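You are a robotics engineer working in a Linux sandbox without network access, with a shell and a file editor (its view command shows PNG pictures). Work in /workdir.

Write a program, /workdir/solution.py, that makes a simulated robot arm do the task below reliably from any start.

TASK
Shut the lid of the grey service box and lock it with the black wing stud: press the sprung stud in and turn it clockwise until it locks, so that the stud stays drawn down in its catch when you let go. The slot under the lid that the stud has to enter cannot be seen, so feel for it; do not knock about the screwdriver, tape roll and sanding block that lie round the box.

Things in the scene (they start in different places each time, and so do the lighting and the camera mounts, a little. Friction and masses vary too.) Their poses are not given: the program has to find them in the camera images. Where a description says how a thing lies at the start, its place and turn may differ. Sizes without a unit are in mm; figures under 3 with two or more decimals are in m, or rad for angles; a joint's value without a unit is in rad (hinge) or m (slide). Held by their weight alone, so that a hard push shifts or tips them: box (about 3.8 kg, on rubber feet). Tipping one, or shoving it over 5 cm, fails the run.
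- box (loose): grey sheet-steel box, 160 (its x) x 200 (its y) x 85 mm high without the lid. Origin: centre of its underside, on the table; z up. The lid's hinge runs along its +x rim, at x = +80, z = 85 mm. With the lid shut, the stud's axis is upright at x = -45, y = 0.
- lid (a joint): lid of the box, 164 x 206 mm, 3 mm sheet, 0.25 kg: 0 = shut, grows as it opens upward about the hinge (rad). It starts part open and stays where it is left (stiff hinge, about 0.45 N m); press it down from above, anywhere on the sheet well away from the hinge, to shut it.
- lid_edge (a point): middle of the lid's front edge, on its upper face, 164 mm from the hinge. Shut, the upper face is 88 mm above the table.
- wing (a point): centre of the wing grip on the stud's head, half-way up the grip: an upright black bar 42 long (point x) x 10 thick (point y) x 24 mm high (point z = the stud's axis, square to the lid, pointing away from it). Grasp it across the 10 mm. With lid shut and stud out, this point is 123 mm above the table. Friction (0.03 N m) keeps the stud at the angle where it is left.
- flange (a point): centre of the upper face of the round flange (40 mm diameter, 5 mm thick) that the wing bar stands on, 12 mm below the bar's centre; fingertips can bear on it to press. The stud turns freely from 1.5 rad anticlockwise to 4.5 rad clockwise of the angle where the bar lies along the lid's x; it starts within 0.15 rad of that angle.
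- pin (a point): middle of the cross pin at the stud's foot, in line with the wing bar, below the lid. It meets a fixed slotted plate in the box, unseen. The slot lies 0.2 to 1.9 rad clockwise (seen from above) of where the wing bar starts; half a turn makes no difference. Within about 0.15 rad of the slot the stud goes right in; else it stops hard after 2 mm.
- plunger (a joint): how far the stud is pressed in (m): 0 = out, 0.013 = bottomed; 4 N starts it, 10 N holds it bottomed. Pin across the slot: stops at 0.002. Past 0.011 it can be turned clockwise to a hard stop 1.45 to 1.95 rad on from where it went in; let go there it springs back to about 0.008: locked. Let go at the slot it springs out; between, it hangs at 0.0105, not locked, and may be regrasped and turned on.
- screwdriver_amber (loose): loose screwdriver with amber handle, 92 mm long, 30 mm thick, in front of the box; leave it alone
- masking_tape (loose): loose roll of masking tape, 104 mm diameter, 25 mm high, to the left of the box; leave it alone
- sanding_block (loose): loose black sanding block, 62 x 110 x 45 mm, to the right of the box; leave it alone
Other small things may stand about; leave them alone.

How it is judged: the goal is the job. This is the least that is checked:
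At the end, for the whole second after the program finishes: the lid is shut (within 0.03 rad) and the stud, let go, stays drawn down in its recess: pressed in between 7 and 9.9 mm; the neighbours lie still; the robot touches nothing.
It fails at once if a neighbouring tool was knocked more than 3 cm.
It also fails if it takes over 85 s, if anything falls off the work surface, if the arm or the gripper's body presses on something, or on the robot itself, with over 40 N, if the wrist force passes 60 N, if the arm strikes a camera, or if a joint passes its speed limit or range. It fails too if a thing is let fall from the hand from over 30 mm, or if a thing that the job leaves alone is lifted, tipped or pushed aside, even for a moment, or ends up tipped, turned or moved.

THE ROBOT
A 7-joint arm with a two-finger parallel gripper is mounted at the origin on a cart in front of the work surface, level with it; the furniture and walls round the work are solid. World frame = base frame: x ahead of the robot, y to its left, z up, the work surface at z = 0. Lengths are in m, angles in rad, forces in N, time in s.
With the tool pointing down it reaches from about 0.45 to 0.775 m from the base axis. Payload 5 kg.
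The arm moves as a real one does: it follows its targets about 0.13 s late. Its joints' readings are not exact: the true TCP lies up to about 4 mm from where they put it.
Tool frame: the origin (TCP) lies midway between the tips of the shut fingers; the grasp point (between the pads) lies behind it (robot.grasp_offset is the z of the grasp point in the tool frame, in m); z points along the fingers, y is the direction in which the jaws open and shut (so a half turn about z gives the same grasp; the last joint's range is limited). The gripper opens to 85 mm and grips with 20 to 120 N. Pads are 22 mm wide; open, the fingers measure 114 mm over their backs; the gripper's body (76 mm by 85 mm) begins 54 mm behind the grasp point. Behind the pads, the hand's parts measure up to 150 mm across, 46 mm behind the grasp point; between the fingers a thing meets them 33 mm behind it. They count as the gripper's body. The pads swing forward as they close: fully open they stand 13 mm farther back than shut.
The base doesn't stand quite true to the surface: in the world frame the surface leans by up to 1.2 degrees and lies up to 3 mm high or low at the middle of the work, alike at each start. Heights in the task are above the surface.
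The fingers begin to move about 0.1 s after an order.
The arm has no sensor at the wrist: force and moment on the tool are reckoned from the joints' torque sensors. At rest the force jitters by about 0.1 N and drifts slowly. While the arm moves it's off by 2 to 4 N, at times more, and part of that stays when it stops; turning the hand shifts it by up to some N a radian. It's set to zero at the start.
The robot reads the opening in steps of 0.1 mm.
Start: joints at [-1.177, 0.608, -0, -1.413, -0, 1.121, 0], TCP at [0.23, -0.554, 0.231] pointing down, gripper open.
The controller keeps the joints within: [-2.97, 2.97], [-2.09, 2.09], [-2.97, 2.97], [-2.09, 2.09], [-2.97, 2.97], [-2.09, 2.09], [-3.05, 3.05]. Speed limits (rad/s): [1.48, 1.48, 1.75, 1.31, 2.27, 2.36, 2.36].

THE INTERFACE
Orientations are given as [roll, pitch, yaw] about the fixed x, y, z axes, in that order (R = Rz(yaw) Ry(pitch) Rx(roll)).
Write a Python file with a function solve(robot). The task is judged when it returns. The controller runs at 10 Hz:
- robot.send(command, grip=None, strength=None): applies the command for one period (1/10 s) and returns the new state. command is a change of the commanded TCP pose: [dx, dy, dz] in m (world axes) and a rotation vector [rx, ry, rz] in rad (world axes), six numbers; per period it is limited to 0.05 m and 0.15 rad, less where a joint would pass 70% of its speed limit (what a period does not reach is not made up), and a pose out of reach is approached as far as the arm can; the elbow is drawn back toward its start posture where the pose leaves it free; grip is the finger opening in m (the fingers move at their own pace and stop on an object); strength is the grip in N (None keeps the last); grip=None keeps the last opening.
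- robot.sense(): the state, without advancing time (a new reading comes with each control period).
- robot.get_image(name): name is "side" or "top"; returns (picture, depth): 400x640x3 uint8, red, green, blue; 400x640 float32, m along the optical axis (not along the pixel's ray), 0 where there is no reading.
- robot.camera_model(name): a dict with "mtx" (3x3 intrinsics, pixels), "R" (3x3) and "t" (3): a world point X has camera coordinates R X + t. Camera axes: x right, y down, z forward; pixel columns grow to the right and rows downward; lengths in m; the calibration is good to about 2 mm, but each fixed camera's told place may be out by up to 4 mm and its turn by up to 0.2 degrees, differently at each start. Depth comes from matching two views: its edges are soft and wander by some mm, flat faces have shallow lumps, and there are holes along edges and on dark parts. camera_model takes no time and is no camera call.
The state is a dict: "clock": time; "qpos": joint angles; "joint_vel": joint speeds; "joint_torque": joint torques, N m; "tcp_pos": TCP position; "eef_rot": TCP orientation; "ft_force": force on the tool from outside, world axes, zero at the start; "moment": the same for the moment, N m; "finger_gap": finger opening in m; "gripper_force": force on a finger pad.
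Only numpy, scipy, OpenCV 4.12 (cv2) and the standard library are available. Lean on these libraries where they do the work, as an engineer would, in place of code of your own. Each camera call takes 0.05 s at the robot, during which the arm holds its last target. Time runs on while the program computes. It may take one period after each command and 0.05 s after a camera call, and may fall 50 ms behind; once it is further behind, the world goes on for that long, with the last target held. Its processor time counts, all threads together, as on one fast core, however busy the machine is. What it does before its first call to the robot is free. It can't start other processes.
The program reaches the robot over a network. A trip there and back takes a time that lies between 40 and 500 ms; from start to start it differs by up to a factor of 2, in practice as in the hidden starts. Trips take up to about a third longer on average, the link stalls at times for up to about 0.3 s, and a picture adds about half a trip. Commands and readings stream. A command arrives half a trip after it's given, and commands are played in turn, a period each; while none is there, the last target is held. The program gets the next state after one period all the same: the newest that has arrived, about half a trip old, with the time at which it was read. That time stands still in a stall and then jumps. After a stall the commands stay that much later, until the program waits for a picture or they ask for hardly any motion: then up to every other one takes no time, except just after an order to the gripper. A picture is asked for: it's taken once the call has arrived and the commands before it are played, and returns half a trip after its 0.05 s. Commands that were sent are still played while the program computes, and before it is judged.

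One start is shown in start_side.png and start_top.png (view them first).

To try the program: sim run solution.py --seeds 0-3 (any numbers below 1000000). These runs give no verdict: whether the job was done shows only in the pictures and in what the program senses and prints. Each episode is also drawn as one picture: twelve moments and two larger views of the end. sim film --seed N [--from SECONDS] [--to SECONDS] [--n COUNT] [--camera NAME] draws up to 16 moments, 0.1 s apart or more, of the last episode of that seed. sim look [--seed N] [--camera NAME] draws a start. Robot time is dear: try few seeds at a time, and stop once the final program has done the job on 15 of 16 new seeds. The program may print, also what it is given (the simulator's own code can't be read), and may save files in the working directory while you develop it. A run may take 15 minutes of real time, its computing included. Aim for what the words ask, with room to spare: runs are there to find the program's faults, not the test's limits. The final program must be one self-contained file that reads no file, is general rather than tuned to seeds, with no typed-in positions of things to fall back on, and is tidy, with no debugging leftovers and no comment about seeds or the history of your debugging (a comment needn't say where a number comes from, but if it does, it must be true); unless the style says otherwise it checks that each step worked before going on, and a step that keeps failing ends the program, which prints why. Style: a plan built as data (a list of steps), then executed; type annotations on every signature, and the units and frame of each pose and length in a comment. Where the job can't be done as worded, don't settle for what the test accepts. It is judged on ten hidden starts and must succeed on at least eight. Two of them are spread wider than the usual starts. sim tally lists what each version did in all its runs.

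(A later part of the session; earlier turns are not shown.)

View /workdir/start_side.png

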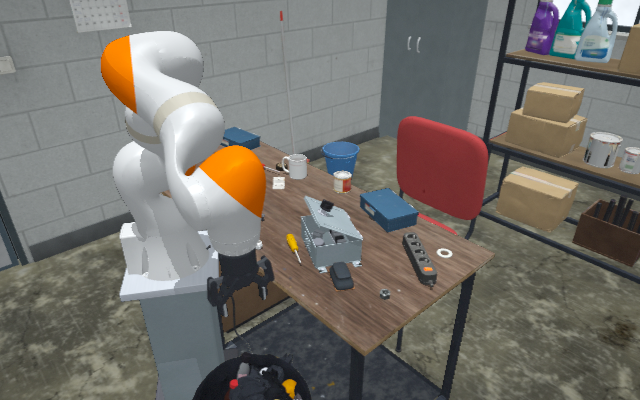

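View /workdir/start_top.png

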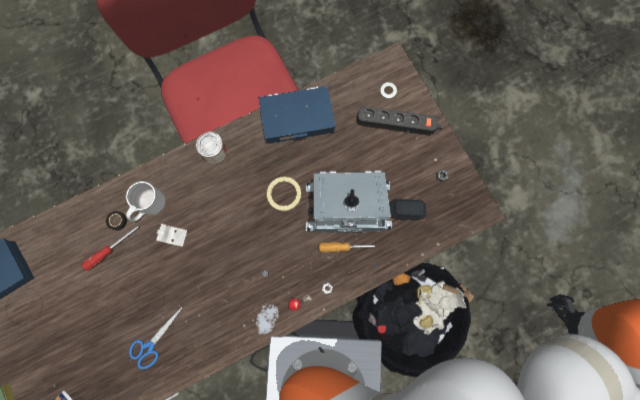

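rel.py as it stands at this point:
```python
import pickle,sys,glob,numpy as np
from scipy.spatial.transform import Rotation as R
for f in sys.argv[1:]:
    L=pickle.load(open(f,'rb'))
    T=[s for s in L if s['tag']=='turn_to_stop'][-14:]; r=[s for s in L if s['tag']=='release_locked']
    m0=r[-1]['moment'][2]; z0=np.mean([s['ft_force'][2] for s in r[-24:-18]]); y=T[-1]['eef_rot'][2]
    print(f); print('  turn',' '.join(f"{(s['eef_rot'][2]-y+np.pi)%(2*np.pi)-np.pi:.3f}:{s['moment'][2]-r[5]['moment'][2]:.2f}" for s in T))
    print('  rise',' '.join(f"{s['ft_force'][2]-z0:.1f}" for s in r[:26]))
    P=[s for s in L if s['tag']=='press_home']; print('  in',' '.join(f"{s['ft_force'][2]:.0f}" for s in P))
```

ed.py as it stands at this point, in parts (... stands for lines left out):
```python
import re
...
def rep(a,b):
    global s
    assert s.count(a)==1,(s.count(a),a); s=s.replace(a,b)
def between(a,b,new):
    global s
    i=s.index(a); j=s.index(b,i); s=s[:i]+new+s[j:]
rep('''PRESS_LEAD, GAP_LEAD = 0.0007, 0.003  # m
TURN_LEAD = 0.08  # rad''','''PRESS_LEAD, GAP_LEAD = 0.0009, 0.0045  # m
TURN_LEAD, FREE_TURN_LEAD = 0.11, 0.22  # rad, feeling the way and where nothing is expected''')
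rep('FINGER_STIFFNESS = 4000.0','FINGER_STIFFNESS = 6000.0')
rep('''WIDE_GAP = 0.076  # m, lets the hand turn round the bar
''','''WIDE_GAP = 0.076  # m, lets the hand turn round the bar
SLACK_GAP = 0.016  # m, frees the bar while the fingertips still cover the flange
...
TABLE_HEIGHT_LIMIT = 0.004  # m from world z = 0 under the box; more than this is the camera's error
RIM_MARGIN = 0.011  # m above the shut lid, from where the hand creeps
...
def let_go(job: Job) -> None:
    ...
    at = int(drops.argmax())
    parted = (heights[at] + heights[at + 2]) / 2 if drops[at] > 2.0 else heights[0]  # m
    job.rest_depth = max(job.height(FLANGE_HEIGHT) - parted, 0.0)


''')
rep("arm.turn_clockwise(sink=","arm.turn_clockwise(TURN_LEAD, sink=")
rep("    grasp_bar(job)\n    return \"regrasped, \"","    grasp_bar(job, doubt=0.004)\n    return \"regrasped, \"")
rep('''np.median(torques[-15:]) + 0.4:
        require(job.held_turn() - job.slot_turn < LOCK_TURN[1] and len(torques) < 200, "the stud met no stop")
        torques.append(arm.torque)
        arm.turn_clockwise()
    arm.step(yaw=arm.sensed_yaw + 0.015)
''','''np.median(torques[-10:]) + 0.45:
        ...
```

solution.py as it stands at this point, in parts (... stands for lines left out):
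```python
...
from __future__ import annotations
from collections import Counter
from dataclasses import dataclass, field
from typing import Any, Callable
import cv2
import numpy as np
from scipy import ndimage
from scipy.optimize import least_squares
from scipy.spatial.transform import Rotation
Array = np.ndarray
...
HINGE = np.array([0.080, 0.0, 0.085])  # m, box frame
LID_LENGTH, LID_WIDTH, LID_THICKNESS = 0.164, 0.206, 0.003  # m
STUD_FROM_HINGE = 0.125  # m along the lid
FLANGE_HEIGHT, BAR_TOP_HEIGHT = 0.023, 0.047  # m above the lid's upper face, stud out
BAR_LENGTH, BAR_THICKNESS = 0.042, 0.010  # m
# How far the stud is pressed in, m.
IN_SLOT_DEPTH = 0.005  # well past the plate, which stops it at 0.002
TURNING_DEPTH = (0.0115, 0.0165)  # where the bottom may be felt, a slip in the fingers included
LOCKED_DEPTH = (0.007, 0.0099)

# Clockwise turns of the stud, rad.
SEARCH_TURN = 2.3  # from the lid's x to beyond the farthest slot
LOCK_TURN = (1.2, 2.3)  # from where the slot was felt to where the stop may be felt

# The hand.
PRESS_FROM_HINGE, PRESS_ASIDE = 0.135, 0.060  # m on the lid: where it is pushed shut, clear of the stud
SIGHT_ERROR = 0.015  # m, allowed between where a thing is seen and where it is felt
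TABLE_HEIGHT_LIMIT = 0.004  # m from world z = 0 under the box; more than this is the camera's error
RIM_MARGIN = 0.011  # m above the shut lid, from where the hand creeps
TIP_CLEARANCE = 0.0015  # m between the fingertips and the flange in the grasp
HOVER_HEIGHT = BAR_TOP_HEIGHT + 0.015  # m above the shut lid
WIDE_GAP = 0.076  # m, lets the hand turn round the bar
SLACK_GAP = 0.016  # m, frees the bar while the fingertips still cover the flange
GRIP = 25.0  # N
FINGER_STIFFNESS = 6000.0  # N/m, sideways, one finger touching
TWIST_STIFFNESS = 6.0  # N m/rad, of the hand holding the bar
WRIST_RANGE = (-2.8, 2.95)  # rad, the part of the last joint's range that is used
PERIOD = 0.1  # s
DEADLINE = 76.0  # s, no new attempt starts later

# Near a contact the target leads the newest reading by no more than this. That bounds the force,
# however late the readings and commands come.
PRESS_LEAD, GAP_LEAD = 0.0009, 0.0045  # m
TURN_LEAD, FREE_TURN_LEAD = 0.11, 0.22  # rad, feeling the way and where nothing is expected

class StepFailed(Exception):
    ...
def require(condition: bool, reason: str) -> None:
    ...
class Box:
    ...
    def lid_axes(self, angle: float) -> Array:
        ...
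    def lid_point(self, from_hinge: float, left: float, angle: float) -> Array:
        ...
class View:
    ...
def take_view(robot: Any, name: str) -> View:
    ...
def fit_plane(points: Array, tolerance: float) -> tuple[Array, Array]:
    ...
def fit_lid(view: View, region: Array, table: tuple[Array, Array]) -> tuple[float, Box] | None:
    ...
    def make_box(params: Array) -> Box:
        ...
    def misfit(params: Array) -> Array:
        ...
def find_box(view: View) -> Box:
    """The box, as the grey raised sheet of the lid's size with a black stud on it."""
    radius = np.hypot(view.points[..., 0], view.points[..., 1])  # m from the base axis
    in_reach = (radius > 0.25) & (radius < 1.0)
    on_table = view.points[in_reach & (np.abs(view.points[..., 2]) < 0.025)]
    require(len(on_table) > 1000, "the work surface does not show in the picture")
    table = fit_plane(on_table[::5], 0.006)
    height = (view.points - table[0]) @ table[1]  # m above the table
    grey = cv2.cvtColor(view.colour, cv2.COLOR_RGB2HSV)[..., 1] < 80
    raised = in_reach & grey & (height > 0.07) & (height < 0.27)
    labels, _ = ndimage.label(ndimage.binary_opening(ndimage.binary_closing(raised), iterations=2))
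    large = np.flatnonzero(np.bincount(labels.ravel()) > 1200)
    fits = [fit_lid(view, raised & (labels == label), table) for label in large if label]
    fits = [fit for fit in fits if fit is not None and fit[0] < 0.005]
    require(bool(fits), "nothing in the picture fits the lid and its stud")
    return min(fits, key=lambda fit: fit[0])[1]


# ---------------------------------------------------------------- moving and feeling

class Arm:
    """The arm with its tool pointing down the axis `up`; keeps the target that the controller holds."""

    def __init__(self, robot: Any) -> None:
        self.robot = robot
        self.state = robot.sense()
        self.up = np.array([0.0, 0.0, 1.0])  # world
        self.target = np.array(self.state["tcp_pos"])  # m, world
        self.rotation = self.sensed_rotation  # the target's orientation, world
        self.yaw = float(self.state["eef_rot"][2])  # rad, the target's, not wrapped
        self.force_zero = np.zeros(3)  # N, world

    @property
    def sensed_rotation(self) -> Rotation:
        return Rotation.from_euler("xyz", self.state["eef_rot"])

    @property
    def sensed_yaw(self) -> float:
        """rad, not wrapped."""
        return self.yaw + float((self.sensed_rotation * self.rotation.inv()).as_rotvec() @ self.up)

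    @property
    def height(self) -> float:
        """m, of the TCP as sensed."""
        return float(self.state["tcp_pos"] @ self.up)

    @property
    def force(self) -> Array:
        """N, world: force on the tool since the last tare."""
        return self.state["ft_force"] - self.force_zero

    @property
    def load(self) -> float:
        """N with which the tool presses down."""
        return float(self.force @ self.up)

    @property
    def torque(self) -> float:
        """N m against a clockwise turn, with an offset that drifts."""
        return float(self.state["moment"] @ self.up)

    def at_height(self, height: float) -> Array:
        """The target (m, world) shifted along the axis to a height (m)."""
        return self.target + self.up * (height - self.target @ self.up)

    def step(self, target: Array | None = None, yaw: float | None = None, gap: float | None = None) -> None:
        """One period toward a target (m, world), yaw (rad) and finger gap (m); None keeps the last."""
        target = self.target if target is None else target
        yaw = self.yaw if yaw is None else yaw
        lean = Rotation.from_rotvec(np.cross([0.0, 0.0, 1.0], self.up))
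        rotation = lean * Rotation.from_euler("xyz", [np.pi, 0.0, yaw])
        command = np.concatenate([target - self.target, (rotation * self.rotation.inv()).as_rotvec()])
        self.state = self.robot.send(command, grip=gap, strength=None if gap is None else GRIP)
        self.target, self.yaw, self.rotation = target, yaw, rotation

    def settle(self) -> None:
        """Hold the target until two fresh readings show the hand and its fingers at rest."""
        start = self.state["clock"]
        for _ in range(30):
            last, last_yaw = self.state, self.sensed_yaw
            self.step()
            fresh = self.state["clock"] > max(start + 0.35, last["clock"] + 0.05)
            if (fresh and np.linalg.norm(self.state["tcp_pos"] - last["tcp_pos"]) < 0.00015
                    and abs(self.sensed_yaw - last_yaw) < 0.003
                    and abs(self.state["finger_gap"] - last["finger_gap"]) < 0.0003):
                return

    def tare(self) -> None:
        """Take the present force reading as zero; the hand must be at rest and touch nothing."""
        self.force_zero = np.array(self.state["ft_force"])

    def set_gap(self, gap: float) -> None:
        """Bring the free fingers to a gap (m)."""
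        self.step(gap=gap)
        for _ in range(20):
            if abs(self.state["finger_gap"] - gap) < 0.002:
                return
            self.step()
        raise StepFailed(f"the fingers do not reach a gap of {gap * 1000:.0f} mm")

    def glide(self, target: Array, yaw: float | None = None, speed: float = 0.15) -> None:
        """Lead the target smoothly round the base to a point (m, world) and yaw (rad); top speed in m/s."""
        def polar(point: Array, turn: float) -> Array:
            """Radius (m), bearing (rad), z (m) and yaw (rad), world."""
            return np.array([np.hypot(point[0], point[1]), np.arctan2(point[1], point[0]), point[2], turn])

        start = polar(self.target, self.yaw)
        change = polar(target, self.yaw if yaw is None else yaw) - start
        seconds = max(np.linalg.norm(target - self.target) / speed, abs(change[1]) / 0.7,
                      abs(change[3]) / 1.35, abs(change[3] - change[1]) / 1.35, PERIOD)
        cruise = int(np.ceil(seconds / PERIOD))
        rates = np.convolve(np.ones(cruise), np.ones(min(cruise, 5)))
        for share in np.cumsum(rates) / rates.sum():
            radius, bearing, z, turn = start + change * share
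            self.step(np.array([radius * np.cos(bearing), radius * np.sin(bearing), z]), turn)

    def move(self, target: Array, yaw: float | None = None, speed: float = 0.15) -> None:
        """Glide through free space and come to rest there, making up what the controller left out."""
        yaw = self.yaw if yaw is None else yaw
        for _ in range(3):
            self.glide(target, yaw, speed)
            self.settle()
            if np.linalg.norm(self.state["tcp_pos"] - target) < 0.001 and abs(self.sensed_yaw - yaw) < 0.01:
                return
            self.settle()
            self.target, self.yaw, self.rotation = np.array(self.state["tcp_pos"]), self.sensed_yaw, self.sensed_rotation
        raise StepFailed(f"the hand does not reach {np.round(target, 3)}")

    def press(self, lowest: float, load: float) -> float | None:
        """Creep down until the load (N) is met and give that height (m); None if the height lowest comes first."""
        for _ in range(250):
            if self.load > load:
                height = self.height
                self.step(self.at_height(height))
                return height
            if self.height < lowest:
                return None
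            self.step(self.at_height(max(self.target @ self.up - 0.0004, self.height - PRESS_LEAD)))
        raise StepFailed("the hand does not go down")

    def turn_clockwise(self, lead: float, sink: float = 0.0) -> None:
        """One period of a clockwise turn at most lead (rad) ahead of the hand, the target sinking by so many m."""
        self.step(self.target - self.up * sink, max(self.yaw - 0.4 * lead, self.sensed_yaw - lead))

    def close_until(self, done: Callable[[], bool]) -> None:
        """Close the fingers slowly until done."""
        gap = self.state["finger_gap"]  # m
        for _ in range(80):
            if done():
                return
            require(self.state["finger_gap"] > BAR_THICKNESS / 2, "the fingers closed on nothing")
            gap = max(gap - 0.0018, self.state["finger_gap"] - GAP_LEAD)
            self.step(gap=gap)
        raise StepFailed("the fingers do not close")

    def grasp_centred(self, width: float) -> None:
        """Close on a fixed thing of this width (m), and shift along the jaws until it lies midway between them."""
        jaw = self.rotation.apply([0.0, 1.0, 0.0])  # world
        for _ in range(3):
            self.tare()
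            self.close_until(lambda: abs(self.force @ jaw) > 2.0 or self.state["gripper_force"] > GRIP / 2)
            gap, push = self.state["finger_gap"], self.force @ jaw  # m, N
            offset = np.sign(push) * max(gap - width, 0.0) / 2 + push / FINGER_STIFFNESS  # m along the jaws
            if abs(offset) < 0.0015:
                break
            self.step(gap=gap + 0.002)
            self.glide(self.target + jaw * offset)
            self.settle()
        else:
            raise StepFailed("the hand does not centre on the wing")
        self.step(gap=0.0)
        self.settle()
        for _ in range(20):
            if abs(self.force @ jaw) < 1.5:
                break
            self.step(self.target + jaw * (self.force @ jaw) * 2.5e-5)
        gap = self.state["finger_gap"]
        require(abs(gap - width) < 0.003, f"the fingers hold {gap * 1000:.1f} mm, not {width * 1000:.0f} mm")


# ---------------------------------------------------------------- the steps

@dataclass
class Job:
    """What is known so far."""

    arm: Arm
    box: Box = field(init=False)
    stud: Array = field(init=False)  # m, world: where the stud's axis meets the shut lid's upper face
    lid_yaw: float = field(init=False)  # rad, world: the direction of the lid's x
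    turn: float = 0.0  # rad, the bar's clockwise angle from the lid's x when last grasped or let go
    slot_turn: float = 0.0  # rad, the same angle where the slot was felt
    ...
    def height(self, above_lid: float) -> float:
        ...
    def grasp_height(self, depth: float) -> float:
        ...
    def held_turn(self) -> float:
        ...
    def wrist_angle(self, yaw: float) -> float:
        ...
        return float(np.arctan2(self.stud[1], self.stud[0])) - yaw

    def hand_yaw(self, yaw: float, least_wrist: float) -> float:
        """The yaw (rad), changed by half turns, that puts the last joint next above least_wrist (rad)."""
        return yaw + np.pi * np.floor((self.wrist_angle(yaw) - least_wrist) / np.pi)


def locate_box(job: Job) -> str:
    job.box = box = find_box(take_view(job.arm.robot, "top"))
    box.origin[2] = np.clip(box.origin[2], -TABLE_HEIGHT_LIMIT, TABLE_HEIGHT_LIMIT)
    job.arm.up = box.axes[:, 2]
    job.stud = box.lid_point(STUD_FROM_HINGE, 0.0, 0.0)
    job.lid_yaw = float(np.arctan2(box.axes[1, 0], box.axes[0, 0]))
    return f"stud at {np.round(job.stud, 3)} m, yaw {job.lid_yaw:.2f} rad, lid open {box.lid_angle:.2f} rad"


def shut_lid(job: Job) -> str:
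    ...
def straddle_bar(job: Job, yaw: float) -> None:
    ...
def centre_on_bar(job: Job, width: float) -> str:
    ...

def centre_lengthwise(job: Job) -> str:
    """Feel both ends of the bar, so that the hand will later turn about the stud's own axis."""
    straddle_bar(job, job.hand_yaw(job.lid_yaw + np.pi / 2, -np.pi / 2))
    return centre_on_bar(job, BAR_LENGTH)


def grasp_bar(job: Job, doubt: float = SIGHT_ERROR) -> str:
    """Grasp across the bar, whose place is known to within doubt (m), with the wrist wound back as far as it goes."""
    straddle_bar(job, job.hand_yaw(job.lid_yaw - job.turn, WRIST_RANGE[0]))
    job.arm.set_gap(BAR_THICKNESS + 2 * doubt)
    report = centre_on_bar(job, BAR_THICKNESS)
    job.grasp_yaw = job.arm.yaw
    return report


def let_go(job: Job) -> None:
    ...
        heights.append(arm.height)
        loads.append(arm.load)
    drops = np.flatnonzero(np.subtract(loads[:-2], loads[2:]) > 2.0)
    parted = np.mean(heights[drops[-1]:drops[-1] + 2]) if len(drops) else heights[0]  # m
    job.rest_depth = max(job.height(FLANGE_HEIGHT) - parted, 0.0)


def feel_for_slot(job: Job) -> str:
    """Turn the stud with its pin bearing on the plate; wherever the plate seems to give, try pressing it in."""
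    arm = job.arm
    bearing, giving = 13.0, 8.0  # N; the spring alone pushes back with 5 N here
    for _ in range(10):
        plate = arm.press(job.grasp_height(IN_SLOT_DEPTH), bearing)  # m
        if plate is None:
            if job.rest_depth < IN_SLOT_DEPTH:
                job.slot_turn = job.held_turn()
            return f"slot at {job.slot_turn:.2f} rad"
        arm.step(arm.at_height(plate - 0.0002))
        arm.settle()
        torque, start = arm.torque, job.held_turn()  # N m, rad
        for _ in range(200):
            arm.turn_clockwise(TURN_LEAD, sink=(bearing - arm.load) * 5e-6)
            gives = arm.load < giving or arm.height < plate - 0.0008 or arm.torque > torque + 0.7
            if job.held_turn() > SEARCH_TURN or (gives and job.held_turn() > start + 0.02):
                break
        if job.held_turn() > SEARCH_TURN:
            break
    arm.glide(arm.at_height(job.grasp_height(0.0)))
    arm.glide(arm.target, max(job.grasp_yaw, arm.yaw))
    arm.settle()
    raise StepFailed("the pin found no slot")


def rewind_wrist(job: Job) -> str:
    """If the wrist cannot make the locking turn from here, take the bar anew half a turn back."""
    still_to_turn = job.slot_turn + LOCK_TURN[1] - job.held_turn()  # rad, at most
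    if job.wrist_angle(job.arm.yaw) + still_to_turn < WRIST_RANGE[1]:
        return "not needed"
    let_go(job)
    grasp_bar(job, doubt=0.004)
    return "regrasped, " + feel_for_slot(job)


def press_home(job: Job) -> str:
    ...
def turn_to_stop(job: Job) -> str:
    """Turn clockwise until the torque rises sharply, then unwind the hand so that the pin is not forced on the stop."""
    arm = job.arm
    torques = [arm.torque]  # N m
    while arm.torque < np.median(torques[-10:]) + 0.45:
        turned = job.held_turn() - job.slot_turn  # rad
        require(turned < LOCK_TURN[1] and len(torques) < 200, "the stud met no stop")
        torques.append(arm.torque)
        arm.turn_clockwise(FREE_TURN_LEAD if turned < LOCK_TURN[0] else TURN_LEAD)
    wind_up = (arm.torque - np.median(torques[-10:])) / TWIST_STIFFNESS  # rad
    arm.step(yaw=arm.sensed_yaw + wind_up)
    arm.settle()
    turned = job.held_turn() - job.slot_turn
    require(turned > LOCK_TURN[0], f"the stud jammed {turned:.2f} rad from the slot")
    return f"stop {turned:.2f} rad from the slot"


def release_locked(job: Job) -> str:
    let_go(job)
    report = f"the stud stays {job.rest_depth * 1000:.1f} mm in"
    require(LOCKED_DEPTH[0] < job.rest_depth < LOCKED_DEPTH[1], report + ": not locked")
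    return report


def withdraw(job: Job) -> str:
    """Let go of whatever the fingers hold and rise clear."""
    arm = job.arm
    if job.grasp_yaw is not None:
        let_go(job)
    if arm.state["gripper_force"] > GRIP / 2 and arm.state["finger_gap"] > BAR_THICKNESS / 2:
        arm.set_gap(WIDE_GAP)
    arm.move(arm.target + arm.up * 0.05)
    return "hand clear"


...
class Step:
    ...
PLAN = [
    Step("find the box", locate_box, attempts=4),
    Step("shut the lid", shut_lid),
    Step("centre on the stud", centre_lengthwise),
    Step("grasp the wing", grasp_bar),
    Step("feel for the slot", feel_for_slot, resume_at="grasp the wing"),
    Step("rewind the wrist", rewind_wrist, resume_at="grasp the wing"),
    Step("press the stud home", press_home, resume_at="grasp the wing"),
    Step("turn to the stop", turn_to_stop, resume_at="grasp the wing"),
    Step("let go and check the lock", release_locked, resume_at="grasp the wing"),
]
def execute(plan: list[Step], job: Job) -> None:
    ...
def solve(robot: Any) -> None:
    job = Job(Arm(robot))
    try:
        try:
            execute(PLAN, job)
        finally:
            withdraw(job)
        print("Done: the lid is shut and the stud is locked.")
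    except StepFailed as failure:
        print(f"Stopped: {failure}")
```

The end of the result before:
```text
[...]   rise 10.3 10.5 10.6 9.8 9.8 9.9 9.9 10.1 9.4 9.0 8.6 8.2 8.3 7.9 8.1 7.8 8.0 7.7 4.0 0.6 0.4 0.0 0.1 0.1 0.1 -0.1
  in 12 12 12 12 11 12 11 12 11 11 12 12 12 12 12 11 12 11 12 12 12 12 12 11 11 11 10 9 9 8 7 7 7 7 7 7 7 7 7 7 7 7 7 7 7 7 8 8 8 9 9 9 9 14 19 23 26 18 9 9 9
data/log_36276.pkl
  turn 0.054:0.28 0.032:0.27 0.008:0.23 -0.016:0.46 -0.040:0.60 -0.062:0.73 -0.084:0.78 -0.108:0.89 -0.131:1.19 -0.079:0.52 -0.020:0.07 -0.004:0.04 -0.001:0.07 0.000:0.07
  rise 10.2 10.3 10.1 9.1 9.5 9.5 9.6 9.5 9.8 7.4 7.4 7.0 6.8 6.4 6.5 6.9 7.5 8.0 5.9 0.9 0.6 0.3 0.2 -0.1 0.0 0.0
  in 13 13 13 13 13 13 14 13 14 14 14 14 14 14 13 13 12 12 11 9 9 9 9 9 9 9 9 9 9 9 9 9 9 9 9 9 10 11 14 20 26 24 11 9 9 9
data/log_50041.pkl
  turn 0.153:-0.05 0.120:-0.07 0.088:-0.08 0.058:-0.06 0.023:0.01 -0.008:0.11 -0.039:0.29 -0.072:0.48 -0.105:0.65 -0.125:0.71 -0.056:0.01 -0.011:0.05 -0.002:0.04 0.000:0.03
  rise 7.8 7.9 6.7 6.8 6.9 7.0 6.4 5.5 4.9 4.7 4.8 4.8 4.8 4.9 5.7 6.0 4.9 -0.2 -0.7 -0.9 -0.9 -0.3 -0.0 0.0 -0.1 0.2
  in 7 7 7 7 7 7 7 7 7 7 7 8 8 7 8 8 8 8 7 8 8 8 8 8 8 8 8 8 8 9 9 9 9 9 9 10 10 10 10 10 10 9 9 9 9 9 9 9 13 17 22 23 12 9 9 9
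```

```bash
cd /workdir; cat > ed3.py <<'E'
exec(open('ed.py').read().split("rep('''PRESS_LEAD")[0])
rep('''LOCK_TURN = (1.2, 2.3)  # from where the slot was felt to where the stop may be felt''','''SLOT_ENTRY_TURN = 0.08  # on from the slot's near edge, where the pin would rub
LOCK_TURN = (1.2, 2.2)  # from the slot to where the stop may be felt''')
rep("WIDE_GAP = 0.076","WIDE_GAP = 0.080")
rep("slot_turn: float = 0.0  # rad, the same angle where the slot was felt","slot_turn: float | None = None  # rad, the same angle at the slot, once it has been felt")
rep('''            if job.rest_depth < IN_SLOT_DEPTH:
                job.slot_turn = job.held_turn()
''','''            if job.slot_turn is None:
                arm.glide(arm.target, arm.yaw - SLOT_ENTRY_TURN)
                arm.settle()
                job.slot_turn = job.held_turn()
''')
rep("load=16.0","load=17.0")
rep('''    arm.glide(arm.at_height(job.grasp_height(0.0)))
    arm.glide(arm.target, max(job.grasp_yaw, arm.yaw))
''','''    # Turn back, so that another attempt sweeps the same range.
    arm.glide(arm.at_height(job.grasp_height(0.0)))
    arm.glide(arm.target, job.grasp_yaw)
''')
rep('''def withdraw(job: Job) -> str:''','''def withdraw(job: Job) -> None:''')
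rep('''    if arm.state["gripper_force"] > GRIP / 2 and arm.state["finger_gap"] > BAR_THICKNESS / 2:
        arm.set_gap(WIDE_GAP)
    arm.move(arm.target + arm.up * 0.05)
    return "hand clear"
''','''    if arm.state["gripper_force"] > 1.0 and arm.state["finger_gap"] > BAR_THICKNESS / 2:
        arm.set_gap(WIDE_GAP)
    arm.glide(arm.target + arm.up * RETREAT)
    arm.settle()
''')
rep('''WIDE_GAP = 0.080''','''RETREAT = 0.050  # m that the hand rises at the end
WIDE_GAP = 0.080''')
rep('''def release_locked(job: Job) -> str:
''','''def release_locked(job: Job) -> str:
    """Let go, and check that the catch keeps the stud drawn down."""
''')
rep('''def locate_box(job: Job) -> str:
''','''def locate_box(job: Job) -> str:
    """Find the box in the top picture."""
''')
between("    try:\n        try:","XXXX" if False else '        print(f"Stopped','''    try:
        execute(PLAN, job)
        print("Done: the lid is shut and the stud is locked.")
    except StepFailed as failure:
''')
s=s.rstrip('\n')+'\n    withdraw(job)\n'
open('solution.py','w').write(s)
E
python3 ed3.py; tail -12 solution.py
cat > stress.py <<'E'
import solution as S,pickle,glob,numpy as np
rng=np.random.default_rng(0)
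class R:
    def camera_model(s,n): return s.m
    def get_image(s,n): return s.im,s.dep
vv,uu=np.mgrid[:400,:640]
for f in sorted(glob.glob('data/c_*.pkl')):
    d=pickle.load(open(f,'rb'))['top']; r=R(); r.m=d['model']; im,r.dep=d['imgs'][0]; r.im=im
    b=S.find_box(S.take_view(r,'top')); p0=b.lid_point(.125,0,0); y0=np.arctan2(b.axes[1,0],b.axes[0,0])
    p=r.m['mtx']@(r.m['R']@b.lid_point(.08,0,b.lid_angle)+r.m['t']); u,v=p[:2]/p[2]; out=[]
    for k in range(12):
        g=np.ones((400,640,3))
        if k<4: g*=[.45,1.7,np.array([1.15,1,.8]),np.array([.88,1,1.12])][k]
        else:
            a=rng.uniform(0,6.28); g[(uu-u)*np.cos(a)+(vv-v)*np.sin(a)>rng.uniform(-20,20)]=.55
        r.im=np.clip(im*g,0,255).astype(np.uint8)
        try:
            b=S.find_box(S.take_view(r,'top')); out.append(f"{np.linalg.norm(b.lid_point(.125,0,0)-p0)*1e3:.1f}/{np.arctan2(b.axes[1,0],b.axes[0,0])-y0:+.2f}")
        except S.StepFailed: out.append('FAIL')
    print(f,*out)
E
python3 stress.py
```

```text
            print(f"{job.arm.state['clock']:5.1f} s  {step.name}: {report}")
            index += 1


def solve(robot: Any) -> None:
    job = Job(Arm(robot))
    try:
        execute(PLAN, job)
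        print("Done: the lid is shut and the stud is locked.")
    except StepFailed as failure:
        print(f"Stopped: {failure}")
    withdraw(job)
data/c_1199.pkl 0.2/+0.00 1.4/+0.00 0.6/-0.00 0.3/+0.01 1.2/+0.00 1.8/+0.01 1.6/-0.01 4.1/+0.01 1.8/+0.01 0.9/+0.01 1.1/+0.00 0.7/+0.00
data/c_21816.pkl 0.0/-0.00 0.9/+0.00 0.3/+0.00 0.1/-0.00 5.1/+0.04 2.7/-0.00 2.2/+0.01 3.8/+0.00 0.8/+0.00 0.8/+0.01 3.8/+0.00 1.6/+0.00
data/c_28237.pkl 0.1/-0.00 1.9/+0.01 0.3/-0.00 0.1/+0.00 0.2/+0.01 4.1/-0.05 0.2/-0.01 2.8/-0.01 3.5/-0.03 4.7/-0.02 0.4/-0.01 1.2/-0.01
data/c_33677.pkl 0.5/+0.00 2.0/+0.02 0.5/+0.00 0.5/+0.00 0.8/+0.01 0.9/+0.01 0.7/-0.02 4.4/-0.03 0.8/-0.02 4.7/+0.01 4.9/-0.03 6.9/+0.00
data/c_35515.pkl 0.0/+0.00 0.6/+0.00 0.5/-0.00 0.2/+0.00 1.6/+0.01 1.3/+0.02 3.6/-0.02 4.1/+0.03 0.8/-0.01 2.6/-0.00 3.1/+0.02 6.6/+0.00
data/c_36276.pkl 0.0/+0.00 1.0/+0.01 0.2/-0.00 0.1/+0.00 9.3/+0.03 8.8/+0.01 0.9/-0.01 3.8/+0.04 0.7/-0.00 1.9/-0.02 1.7/-0.01 1.9/-0.02
data/c_50041.pkl 0.0/+0.00 2.2/-0.01 0.5/-0.00 0.5/+0.00 0.8/+0.02 3.0/-0.02 0.6/+0.01 3.1/-0.02 6.6/-0.00 0.5/-0.02 0.4/+0.01 0.8/+0.02
```

```bash
cd /workdir; sim run solution.py --seeds 100-103
```

```text
seed 100: ran (49.5 s, 0.5 s of it while the program computed)
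  peaks (forces smoothed over 0.04 s; joint_speed as a share of its limit): {'wrist_N': 22.48, 'joint_speed': 0.49}
  printed:
      0.0 s  find the box: stud at [ 0.546 -0.102  0.085] m, yaw -0.28 rad, lid open 0.55 rad
     12.6 s  shut the lid: rim felt +0.6 mm from where it was seen
     19.6 s  centre on the stud: centre corrected by 5.3 mm
     26.4 s  grasp the wing: centre corrected by 6.3 mm
     32.5 s  feel for the slot: slot at 0.57 rad
     32.5 s  rewind the wrist: not needed
     37.0 s  press the stud home: bottom at 13.3 mm
     42.2 s  turn to the stop: stop 1.81 rad from the slot
     46.7 s  let go and check the lock: the stud stays 8.0 mm in
    Done: the lid is shut and the stud is locked.
seed 101: ran (52.54 s, 0.73 s of it while the program computed)
  peaks (forces smoothed over 0.04 s; joint_speed as a share of its limit): {'wrist_N': 27.16, 'joint_speed': 0.48}
  printed:
      0.0 s  find the box: stud at [0.522 0.063 0.083] m, yaw 0.56 rad, lid open 0.34 rad
     12.1 s  shut the lid: rim felt +3.4 mm from where it was seen
     20.0 s  centre on the stud: centre corrected by 1.6 mm
     27.8 s  grasp the wing: centre corrected by 1.2 mm
     35.5 s  feel for the slot: slot at 0.80 rad
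     35.5 s  rewind the wrist: not needed
     40.3 s  press the stud home: bottom at 13.4 mm
     45.4 s  turn to the stop: stop 1.78 rad from the slot
     49.9 s  let go and check the lock: the stud stays 8.0 mm in
    Done: the lid is shut and the stud is locked.
seed 102: ran (52.59 s, 0.63 s of it while the program computed)
  peaks (forces smoothed over 0.04 s; joint_speed as a share of its limit): {'wrist_N': 28.26, 'joint_speed': 0.48}
  printed:
      0.0 s  find the box: stud at [0.47  0.107 0.09 ] m, yaw 0.44 rad, lid open 0.52 rad
     14.7 s  shut the lid: rim felt -3.0 mm from where it was seen
     21.3 s  centre on the stud: centre corrected by 0.8 mm
     28.5 s  grasp the wing: centre corrected by 1.5 mm
     35.1 s  feel for the slot: slot at 0.83 rad
     35.1 s  rewind the wrist: not needed
     39.3 s  press the stud home: bottom at 13.5 mm
     45.2 s  turn to the stop: stop 1.82 rad from the slot
     49.8 s  let go and check the lock: the stud stays 8.0 mm in
    Done: the lid is shut and the stud is locked.
seed 103: ran (46.8 s, 0.61 s of it while the program computed)
  peaks (forces smoothed over 0.04 s; joint_speed as a share of its limit): {'wrist_N': 25.1, 'joint_speed': 0.48}
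  printed:
      0.0 s  find the box: stud at [ 0.494 -0.105  0.084] m, yaw 0.02 rad, lid open 0.30 rad
     10.5 s  shut the lid: rim felt +1.9 mm from where it was seen
     16.9 s  centre on the stud: centre corrected by 1.0 mm
     25.4 s  grasp the wing: centre corrected by 8.8 mm
     31.1 s  feel for the slot: slot at 0.44 rad
     31.1 s  rewind the wrist: not needed
     35.2 s  press the stud home: bottom at 13.3 mm
     39.6 s  turn to the stop: stop 1.74 rad from the slot
     44.0 s  let go and check the lock: the stud stays 7.8 mm in
    Done: the lid is shut and the stud is locked.
seed 100 drawn, picture: /workdir/pics/film_20_100.png
seed 101 drawn, picture: /workdir/pics/film_20_101.png
seed 102 drawn, picture: /workdir/pics/film_20_102.png
seed 103 drawn, picture: /workdir/pics/film_20_103.png
4 run
```

```bash
cd /workdir; sim run solution.py --seeds 104-107; sim tally
```

View /workdir/pics/film_20_103.png

```text
seed 104: ran (66.3 s, 1.2 s of it while the program computed)
  peaks (forces smoothed over 0.04 s; joint_speed as a share of its limit): {'wrist_N': 26.94, 'joint_speed': 0.49}
  printed:
      0.0 s  find the box: stud at [0.421 0.102 0.085] m, yaw 0.56 rad, lid open 0.50 rad
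     13.4 s  shut the lid: rim felt +1.1 mm from where it was seen
     20.4 s  centre on the stud: centre corrected by 8.3 mm
     27.8 s  grasp the wing: centre corrected by 2.5 mm
     37.9 s  feel for the slot: slot at 1.66 rad
     49.1 s  rewind the wrist: regrasped, slot at 1.66 rad
     54.1 s  press the stud home: bottom at 13.5 mm
     59.1 s  turn to the stop: stop 1.76 rad from the slot
     63.6 s  let go and check the lock: the stud stays 8.1 mm in
    Done: the lid is shut and the stud is locked.
seed 105: ran (59.98 s, 0.57 s of it while the program computed)
  peaks (forces smoothed over 0.04 s; joint_speed as a share of its limit): {'wrist_N': 26.16, 'joint_speed': 0.5}
  printed:
      0.0 s  find the box: stud at [0.463 0.026 0.085] m, yaw 0.06 rad, lid open 0.36 rad
     12.0 s  shut the lid: rim felt +1.3 mm from where it was seen
     18.2 s  centre on the stud: centre corrected by 0.0 mm
     25.7 s  grasp the wing: centre corrected by 6.5 mm
     32.6 s  feel for the slot: slot at 0.88 rad
     43.5 s  rewind the wrist: regrasped, slot at 0.88 rad
     47.8 s  press the stud home: bottom at 13.5 mm
     52.7 s  turn to the stop: stop 1.71 rad from the slot
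     57.3 s  let go and check the lock: the stud stays 8.2 mm in
    Done: the lid is shut and the stud is locked.
seed 106: ran (77.92 s, 0.49 s of it while the program computed)
  peaks (forces smoothed over 0.04 s; joint_speed as a share of its limit): {'wrist_N': 24.78, 'joint_speed': 0.51}
  printed:
      0.0 s  find the box: stud at [ 0.5   -0.009  0.084] m, yaw -0.15 rad, lid open 0.44 rad
     13.9 s  shut the lid: rim felt +2.3 mm from where it was seen
     21.3 s  centre on the stud: centre corrected by 8.2 mm
     29.9 s  grasp the wing: centre corrected by 3.0 mm
     37.7 s  feel for the slot: slot at 0.98 rad
     48.6 s  rewind the wrist: regrasped, slot at 0.98 rad
     53.3 s  press the stud home: bottom at 13.5 mm
     55.6 s  turn to the stop failed, trying again: the stud jammed 0.96 rad from the slot
     65.7 s  grasp the wing: centre corrected by 0.0 mm
     65.7 s  feel for the slot: slot at 0.98 rad
     65.7 s  rewind the wrist: not needed
     67.9 s  press the stud home: bottom at 12.8 mm
     71.0 s  turn to the stop: stop 1.76 rad from the slot
     75.3 s  let go and check the lock: the stud stays 7.9 mm in
    Done: the lid is shut and the stud is locked.
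seed 107: ran (81.2 s, 0.56 s of it while the program computed)
  peaks (forces smoothed over 0.04 s; joint_speed as a share of its limit): {'wrist_N': 24.66, 'joint_speed': 0.51}
  printed:
      0.0 s  find the box: stud at [0.559 0.062 0.083] m, yaw 0.66 rad, lid open 0.31 rad
     11.8 s  shut the lid: rim felt +3.7 mm from where it was seen
     19.4 s  centre on the stud: centre corrected by 2.9 mm
     26.1 s  grasp the wing: centre corrected by 0.9 mm
     35.5 s  feel for the slot: slot at 1.59 rad
     46.5 s  rewind the wrist: regrasped, slot at 1.59 rad
     51.7 s  press the stud home: bottom at 13.5 mm
     52.7 s  turn to the stop failed, trying again: the stud jammed 0.12 rad from the slot
     63.2 s  grasp the wing: centre corrected by 0.0 mm
     65.5 s  feel for the slot: slot at 1.59 rad
     65.5 s  rewind the wrist: not needed
     70.0 s  press the stud home: bottom at 13.3 mm
     74.2 s  turn to the stop: stop 1.76 rad from the slot
     78.6 s  let go and check the lock: the stud stays 7.7 mm in
    Done: the lid is shut and the stud is locked.
seed 104 drawn, picture: /workdir/pics/film_24_104.png
seed 105 drawn, picture: /workdir/pics/film_24_105.png
seed 106 drawn, picture: /workdir/pics/film_24_106.png
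seed 107 drawn, picture: /workdir/pics/film_24_107.png
4 run
version 1, grab.py: 6 runs, on seeds 0-5; peak wrist force 0 N, highest fall 0 mm, largest shift of a thing to be left alone 0 mm
version 2, exp.py: 1 runs, on seeds 0; peak wrist force 39 N, highest fall 0 mm, largest shift of a thing to be left alone 0 mm
version 3, dev.py: 2 runs, on seeds 0-1; peak wrist force 24 N, highest fall 0 mm, largest shift of a thing to be left alone 0 mm
version 4, dev.py: 4 runs, on seeds 0-3; peak wrist force 28 N, highest fall 0 mm, largest shift of a thing to be left alone 0 mm
version 5, dev.py: 3 runs, on seeds 4-6; peak wrist force 27 N, highest fall 0 mm, largest shift of a thing to be left alone 0 mm
version 6, solution.py as it stands: 8 runs, on seeds 100-107; peak wrist force 28 N, highest fall 0 mm, largest shift of a thing to be left alone 0 mm
```

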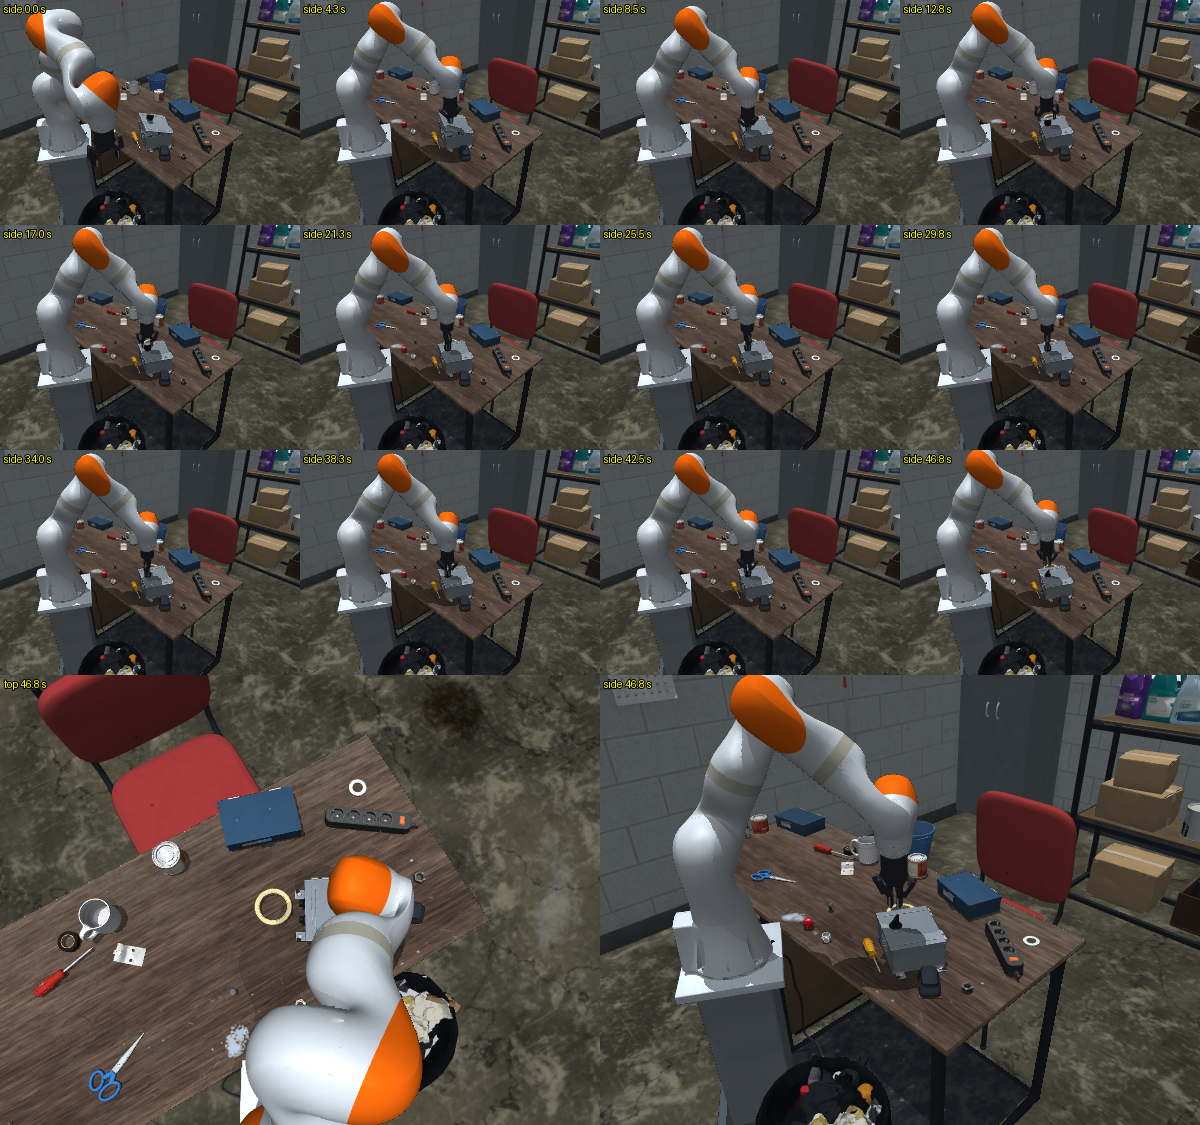

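```bash
cd /workdir; mkdir -p old; mv data/log_* old/; cat solution.py wrap.py > dev.py; sim run dev.py --seeds 106-107 | grep -E "seed|jam|log"; cat > tq.py <<'E'
import pickle,sys,numpy as np
for f in sys.argv[1:]:
    L=pickle.load(open(f,'rb')); print(f)
    for s in L:
        if s['tag']=='turn_to_stop': print(f"{s['clock']:.2f} {s['sub'][:6]} y{s['yaw']:.2f} q7 {s['qpos'][6]:.2f} M{s['moment'][2]:5.2f} t7 {s['joint_torque'][6]:5.2f} F{np.round(s['ft_force'],1)} g{s['gripper_force']:.1f} {s['finger_gap']*1e3:.1f}")
E
python3 tq.py data/log_*
```

```text
seed 106: ran (63.58 s, 1.44 s of it while the program computed)
    log 3793
seed 107: stopped at 85.00 s: out of time (85.0 s, 1.77 s of it while the program computed)
     53.7 s  turn to the stop failed, trying again: the stud jammed 0.27 rad from the slot
    log 13758
seed 106 drawn, picture: /workdir/pics/film_26_106.png
seed 107 drawn, picture: /workdir/pics/film_26_107.png
data/log_13758.pkl
52.62 turn_c y2.16 q7 -2.13 M 0.72 t7  0.72 F[-2.9  3.   8.7] g26.1 9.5
52.72 turn_c y2.07 q7 -2.12 M 0.68 t7  3.06 F[-2.8  2.9  8.8] g26.1 9.5
52.82 turn_c y2.02 q7 -2.08 M 0.97 t7  1.84 F[-2.1  4.1  8.6] g26.1 9.5
52.91 turn_c y1.97 q7 -2.02 M 0.90 t7  0.14 F[-0.8  3.2  9.3] g26.1 9.5
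53.02 turn_c y1.90 q7 -1.96 M 0.93 t7  0.82 F[-1.9  3.9  9.6] g26.1 9.5
53.12 turn_c y1.83 q7 -1.92 M 1.17 t7  1.70 F[-0.5  4.2  8.2] g26.1 9.5
53.22 turn_t y2.07 q7 -1.86 M 1.07 t7  1.23 F[-1.9  4.7  8.6] g26.1 9.5
53.32 settle y2.07 q7 -1.81 M 1.35 t7 -4.36 F[-0.2  4.7  8.6] g26.1 9.5
53.42 settle y2.07 q7 -1.86 M 1.23 t7  3.12 F[0.1 4.5 8.2] g26.1 9.5
53.52 settle y2.07 q7 -1.89 M 1.24 t7  2.08 F[-0.5  4.9  8.2] g26.1 9.5
53.62 settle y2.07 q7 -1.90 M 1.29 t7  1.49 F[-0.6  5.2  8.3] g26.1 9.5
53.71 settle y2.07 q7 -1.90 M 1.20 t7  1.26 F[-0.9  4.9  8. ] g26.1 9.5
data/log_3793.pkl
51.74 turn_c y1.91 q7 -2.01 M-0.30 t7 -0.33 F[-3.2 -3.1 12. ] g26.0 9.5
51.84 turn_c y1.82 q7 -2.00 M-0.26 t7  1.79 F[-3.3 -2.8 11.8] g26.0 9.5
51.94 turn_c y1.77 q7 -1.97 M-0.31 t7  0.71 F[-3.2 -3.4 12.6] g26.0 9.5
52.04 turn_c y1.73 q7 -1.91 M-0.35 t7 -1.02 F[-2.8 -4.9 11.1] g26.0 9.5
52.14 turn_c y1.65 q7 -1.85 M-0.32 t7 -0.72 F[-2.1 -6.8 10.5] g26.0 9.5
52.24 turn_c y1.59 q7 -1.81 M-0.29 t7  0.39 F[-2.6 -6.3  9.8] g26.0 9.5
52.34 turn_c y1.54 q7 -1.76 M-0.26 t7 -0.13 F[-2.9 -5.4 10.1] g26.0 9.5
52.44 turn_c y1.48 q7 -1.71 M-0.13 t7 -0.45 F[-2.2 -4.9  8.2] g26.0 9.5
52.54 turn_c y1.41 q7 -1.66 M-0.03 t7  0.11 F[-1.7 -4.7  8.4] g26.0 9.5
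52.64 turn_c y1.35 q7 -1.61 M-0.07 t7  0.20 F[-2.4 -5.4  8.7] g26.0 9.5
52.74 turn_c y1.30 q7 -1.55 M 0.01 t7 -0.01 F[-1.9 -5.5  9.6] g26.0 9.5
52.84 turn_c y1.23 q7 -1.50 M 0.10 t7  0.07 F[-1.7 -5.5 10.1] g26.0 9.5
52.94 turn_c y1.17 q7 -1.45 M 0.02 t7  0.18 F[-2.6 -4.1  9.7] g26.0 9.5
53.04 turn_c y1.11 q7 -1.40 M-0.07 t7 -0.02 F[-3.5 -3.8  9.8] g26.0 9.5
53.14 turn_c y1.05 q7 -1.35 M 0.04 t7  0.05 F[-2.7 -3.2 10. ] g26.0 9.5
53.17 turn_c y0.99 q7 -1.33 M 0.06 t7  0.05 F[-2.7 -3.5 10.4] g26.0 9.5
53.34 turn_c y0.98 q7 -1.24 M-0.06 t7 -0.00 F[-4.  -2.6 11.6] g26.0 9.5
53.44 turn_c y0.89 q7 -1.19 M-0.05 t7 -1.04 F[-3.8 -2.7 11.4] g26.0 9.5
53.54 turn_c y0.81 q7 -1.15 M-0.09 t7  1.14 F[-4.5 -3.  10.5] g26.0 9.5
53.64 turn_c y0.77 q7 -1.10 M-0.11 t7  0.38 F[-4.9 -2.9 10.7] g26.0 9.5
53.74 turn_c y0.72 q7 -1.03 M-0.07 t7 -0.84 F[-4.9 -3.3 10.5] g26.0 9.5
53.84 turn_c y0.64 q7 -0.98 M-0.04 t7  0.00 F[-4.9 -3.3 10.4] g26.0 9.5
53.94 turn_c y0.59 q7 -0.93 M 0.04 t7  0.62 F[-4.8 -3.7 10.1] g26.0 9.5
54.04 turn_c y0.64 q7 -0.88 M-0.03 t7 -0.12 F[-5.1 -2.9 10.4] g26.0 9.5
54.14 turn_c y0.60 q7 -0.82 M 0.02 t7 -2.70 F[-4.5 -3.  11. ] g26.0 9.5
54.24 turn_c y0.55 q7 -0.81 M 0.04 t7  1.01 F[-4.3 -3.8 10.6] g26.0 9.5
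54.34 turn_c y0.51 q7 -0.80 M 0.07 t7  0.93 F[-4.4 -3.2 11. ] g26.0 9.5
54.44 turn_c y0.51 q7 -0.77 M-0.03 t7  0.17 F[-5.  -2.2 10.8] g26.0 9.5
54.54 turn_c y0.47 q7 -0.73 M-0.02 t7 -0.76 F[-5.1 -2.4 10.2] g26.0 9.5
54.64 turn_c y0.43 q7 -0.70 M 0.06 t7  0.34 F[-4.3 -2.9 10.1] g26.0 9.5
54.74 turn_c y0.40 q7 -0.68 M 0.09 t7  0.43 F[-4.7 -3.8  9.9] g26.0 9.5
54.84 turn_c y0.38 q7 -0.64 M 0.23 t7  0.07 F[-3.5 -3.5  9.6] g26.0 9.5
54.94 turn_c y0.34 q7 -0.61 M 0.19 t7  0.06 F[-3.6 -3.  10.2] g26.0 9.5
55.04 turn_c y0.31 q7 -0.58 M 0.33 t7  0.53 F[-2.5 -4.5  9.5] g26.0 9.5
55.14 turn_c y0.29 q7 -0.55 M 0.28 t7  0.34 F[-2.9 -3.4 10.4] g26.0 9.5
55.24 turn_c y0.26 q7 -0.52 M 0.28 t7  0.19 F[-3.  -3.2 10.3] g26.0 9.5
55.34 turn_c y0.22 q7 -0.49 M 0.25 t7  0.26 F[-3.1 -3.1 10.1] g26.0 9.5
55.44 turn_c y0.19 q7 -0.46 M 0.22 t7  0.30 F[-2.1 -2.1 10.9] g26.0 9.5
55.54 turn_c y0.17 q7 -0.43 M 0.25 t7  0.26 F[-2.8 -1.3 11.3] g26.1 9.5
55.64 turn_c y0.13 q7 -0.40 M 0.54 t7  0.52 F[-2.4 -2.4 11.2] g26.5 9.5
55.74 turn_c y0.10 q7 -0.37 M 0.76 t7  0.84 F[-3.  -2.9 11.5] g29.0 9.5
55.84 turn_t y0.27 q7 -0.34 M 0.92 t7  0.94 F[-3.1 -3.  11.3] g33.7 9.5
55.94 settle y0.27 q7 -0.32 M 1.00 t7 -3.10 F[-4.6 -3.5 11.4] g38.6 9.5
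56.04 settle y0.27 q7 -0.36 M 0.28 t7  1.65 F[-3.6 -3.4 10.6] g26.2 9.5
56.14 settle y0.27 q7 -0.40 M 0.25 t7  1.45 F[-3.  -2.7  8.7] g25.9 9.5
56.24 settle y0.27 q7 -0.40 M 0.12 t7  0.44 F[-3.2 -1.8  8.7] g25.9 9.5
56.34 settle y0.27 q7 -0.40 M 0.12 t7  0.18 F[-3.1 -1.6  8.7] g25.9 9.5
56.44 settle y0.27 q7 -0.40 M 0.11 t7  0.11 F[-3.  -1.7  8.9] g25.9 9.5
```

```bash
cd /workdir; python3 - <<'E'
import pickle,glob,numpy as np
for f in glob.glob('old/log_*')+glob.glob('data/log_*'):
    L=pickle.load(open(f,'rb'))
    for tag in('feel_for_slot','turn_to_stop'):
        g=np.array([s['gripper_force'] for s in L if s['tag']==tag and s['sub']=='turn_clockwise'])
        n=[i for i,s in enumerate(L) if s['tag']==tag and s['sub']=='turn_clockwise'][-1]
        print(f,tag,'range before end',g[:-3].min().round(1),g[:-3].max().round(1),'end',np.round([s['gripper_force'] for s in L[n-3:n+4]],1))
E
cat > ed4.py <<'E'
exec(open('ed.py').read().split("rep('''PRESS_LEAD")[0])
rep('''TWIST_STIFFNESS = 6.0  # N m/rad, of the hand holding the bar
''','''# A blocked bar prises the fingers apart. The pads feel that cleanly, while the wrist's moment drifts as it turns.
PRISING_FORCE = 3.0  # N more on a pad
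WIND_UP = 0.07  # rad that the hand has twisted past the bar by then
''')
between('''    @property
    def torque''',"    def at_height",'''    @property
    def pad_force(self) -> float:
        """N on a finger pad."""
        return float(self.state["gripper_force"])

''')
s=s.replace('self.state["gripper_force"] > GRIP','self.pad_force > GRIP').replace('arm.state["gripper_force"]','arm.pad_force')
rep('''        self.step(self.target - self.up * sink, max(self.yaw - 0.4 * lead, self.sensed_yaw - lead))''',
'''        advance = np.clip(self.yaw - self.sensed_yaw + lead, 0.0, 0.33 * lead)  # rad
        self.step(self.target - self.up * sink, self.yaw - advance)''')
rep("torque, start = arm.torque, job.held_turn()  # N m, rad","pad_force, start = arm.pad_force, job.held_turn()  # N, rad")
rep("arm.torque > torque + 0.7","arm.pad_force > pad_force + PRISING_FORCE")
rep("13.0, 8.0  # N","15.0, 9.5  # N")
rep("load=8.0","load=10.0")
between('''    """Turn clockwise until the torque''',"    arm.settle()",'''    """Turn clockwise until the bar is blocked, then unwind the hand so that the pin is not forced on the stop."""
    arm = job.arm
    pad_forces = [arm.pad_force]  # N
    while arm.pad_force < np.median(pad_forces[-10:]) + PRISING_FORCE:
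        turned = job.held_turn() - job.slot_turn  # rad
        require(turned < LOCK_TURN[1] and len(pad_forces) < 200, "the stud met no stop")
        pad_forces.append(arm.pad_force)
        arm.turn_clockwise(FREE_TURN_LEAD if turned < LOCK_TURN[0] else TURN_LEAD)
    arm.step(yaw=arm.sensed_yaw + WIND_UP)
''')
rep("DEADLINE = 76.0","DEADLINE = 67.0")
rep('''def grasp_bar(job: Job, doubt: float = SIGHT_ERROR) -> str:
    """Grasp across the bar, whose place is known to within doubt (m), with the wrist wound back as far as it goes."""''','''def grasp_bar(job: Job) -> str:
    """Grasp across the bar, with the wrist wound back as far as it goes."""''')
rep("2 * doubt)","2 * job.doubt)")
rep("    job.grasp_yaw = job.arm.yaw\n","    job.grasp_yaw, job.doubt = job.arm.yaw, TOUCH_ERROR\n")
rep("grasp_bar(job, doubt=0.004)","grasp_bar(job)")
rep('''    turn: float = 0.0''','''    doubt: float = SIGHT_ERROR  # m, how far the bar may lie beside that axis
    turn: float = 0.0''')
rep('''TABLE_HEIGHT_LIMIT =''','''TOUCH_ERROR = 0.004  # m, allowed between two touches of it
TABLE_HEIGHT_LIMIT =''')
open('solution.py','w').write(s)
E
python3 ed4.py; rm data/log_*; cat solution.py wrap.py > dev.py; sim run dev.py --seeds 106-107 | grep -v drawn; python3 rel.py data/log_*
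```

```text
old/log_36276.pkl feel_for_slot range before end 26.5 27.1 end [27.2 27.2 26.9 26.3 26.  26.  26.1]
old/log_36276.pkl turn_to_stop range before end 26.5 26.6 end [26.6 26.9 28.3 31.1 35.  39.6 44. ]
old/log_50041.pkl feel_for_slot range before end 26.0 26.8 end [26.6 26.6 26.3 25.7 25.5 25.5 25.5]
old/log_50041.pkl turn_to_stop range before end 26.1 26.1 end [26.1 26.2 26.8 30.3 35.8 38.4 26.2]
old/log_1199.pkl feel_for_slot range before end 26.9 27.5 end [26.9 26.8 26.7 26.5 26.5 26.4 26.4]
old/log_1199.pkl turn_to_stop range before end 25.8 25.9 end [25.8 25.8 25.8 25.9 26.5 29.9 26. ]
data/log_3793.pkl feel_for_slot range before end 27.5 28.5 end [27.7 27.7 27.7 27.6 27.4 27.3 27.3]
data/log_3793.pkl turn_to_stop range before end 26.0 26.0 end [26.  26.1 26.5 29.  33.7 38.6 26.2]
data/log_13758.pkl feel_for_slot range before end 25.7 42.7 end [30.  29.6 29.3 29.  28.8 28.5 25.5]
data/log_13758.pkl turn_to_stop range before end 26.1 26.1 end [26.1 26.1 26.1 26.1 26.1 26.1 26.1]
seed 106: ran (63.68 s, 1.44 s of it while the program computed)
  peaks (forces smoothed over 0.04 s; joint_speed as a share of its limit): {'wrist_N': 26.33, 'joint_speed': 0.5}
  printed:
      0.0 s  find the box: stud at [ 0.5   -0.009  0.084] m, yaw -0.15 rad, lid open 0.44 rad
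     15.1 s  shut the lid: rim felt +2.3 mm from where it was seen
     21.8 s  centre on the stud: centre corrected by 8.3 mm
     28.4 s  grasp the wing: centre corrected by 3.0 mm
     35.8 s  feel for the slot: slot at 1.00 rad
     46.7 s  rewind the wrist: regrasped, slot at 1.00 rad
     51.6 s  press the stud home: bottom at 13.5 mm
     56.5 s  turn to the stop: stop 1.76 rad from the slot
     61.0 s  let go and check the lock: the stud stays 7.7 mm in
    Done: the lid is shut and the stud is locked.
    log 3793
seed 107: ran (61.09 s)
  peaks (forces smoothed over 0.04 s; joint_speed as a share of its limit): {'wrist_N': 22.15, 'joint_speed': 0.51}
  printed:
      0.0 s  find the box: stud at [0.559 0.062 0.083] m, yaw 0.66 rad, lid open 0.31 rad
     11.2 s  shut the lid: rim felt +3.7 mm from where it was seen
     18.1 s  centre on the stud: centre corrected by 2.9 mm
     24.5 s  grasp the wing: centre corrected by 1.0 mm
     33.2 s  feel for the slot: slot at 1.52 rad
     44.1 s  rewind the wrist: regrasped, slot at 1.52 rad
     49.0 s  press the stud home: bottom at 13.5 mm
     53.7 s  turn to the stop: stop 1.82 rad from the slot
     58.2 s  let go and check the lock: the stud stays 7.9 mm in
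    Done: the lid is shut and the stud is locked.
    log 13758
2 run
data/log_13758.pkl
  turn 0.151:0.02 0.119:0.08 0.088:-0.06 0.057:0.02 0.025:0.11 -0.007:0.35 -0.038:0.29 -0.069:0.65 -0.098:0.57 -0.123:0.81 -0.056:0.17 -0.013:0.10 -0.002:-0.02 0.000:0.01
  rise 9.5 9.4 8.4 8.5 8.5 8.7 8.4 7.4 7.3 7.1 6.9 6.6 6.7 7.0 7.3 7.7 7.6 1.9 0.0 -0.0 -0.2 0.1 -0.0 -0.5 -0.0 0.3
  in 5 5 5 6 6 6 6 6 6 6 6 6 6 6 6 6 6 6 6 6 6 6 6 6 7 7 7 7 8 8 8 8 9 9 9 9 9 9 10 10 10 13 17 21 22 12 9 9 9
data/log_3793.pkl
  turn 0.111:0.32 0.080:0.29 0.050:0.25 0.020:0.27 -0.010:0.55 -0.040:0.78 -0.070:0.94 -0.100:1.06 -0.127:1.17 -0.071:0.58 -0.017:0.22 -0.004:0.20 -0.001:0.18 0.000:0.19
  rise 11.0 10.9 9.2 9.6 9.5 9.7 9.4 7.1 6.9 6.7 6.5 6.4 6.3 6.7 7.5 7.5 7.9 4.0 0.9 0.4 0.6 0.4 0.3 -0.0 -0.5 -0.0
  in 7 7 7 7 7 7 7 7 8 8 8 8 8 9 8 9 9 9 9 9 10 10 10 10 10 10 10 10 10 10 11 11 11 11 11 11 11 12 11 12 13 18 22 26 29 19 12 12 12
```

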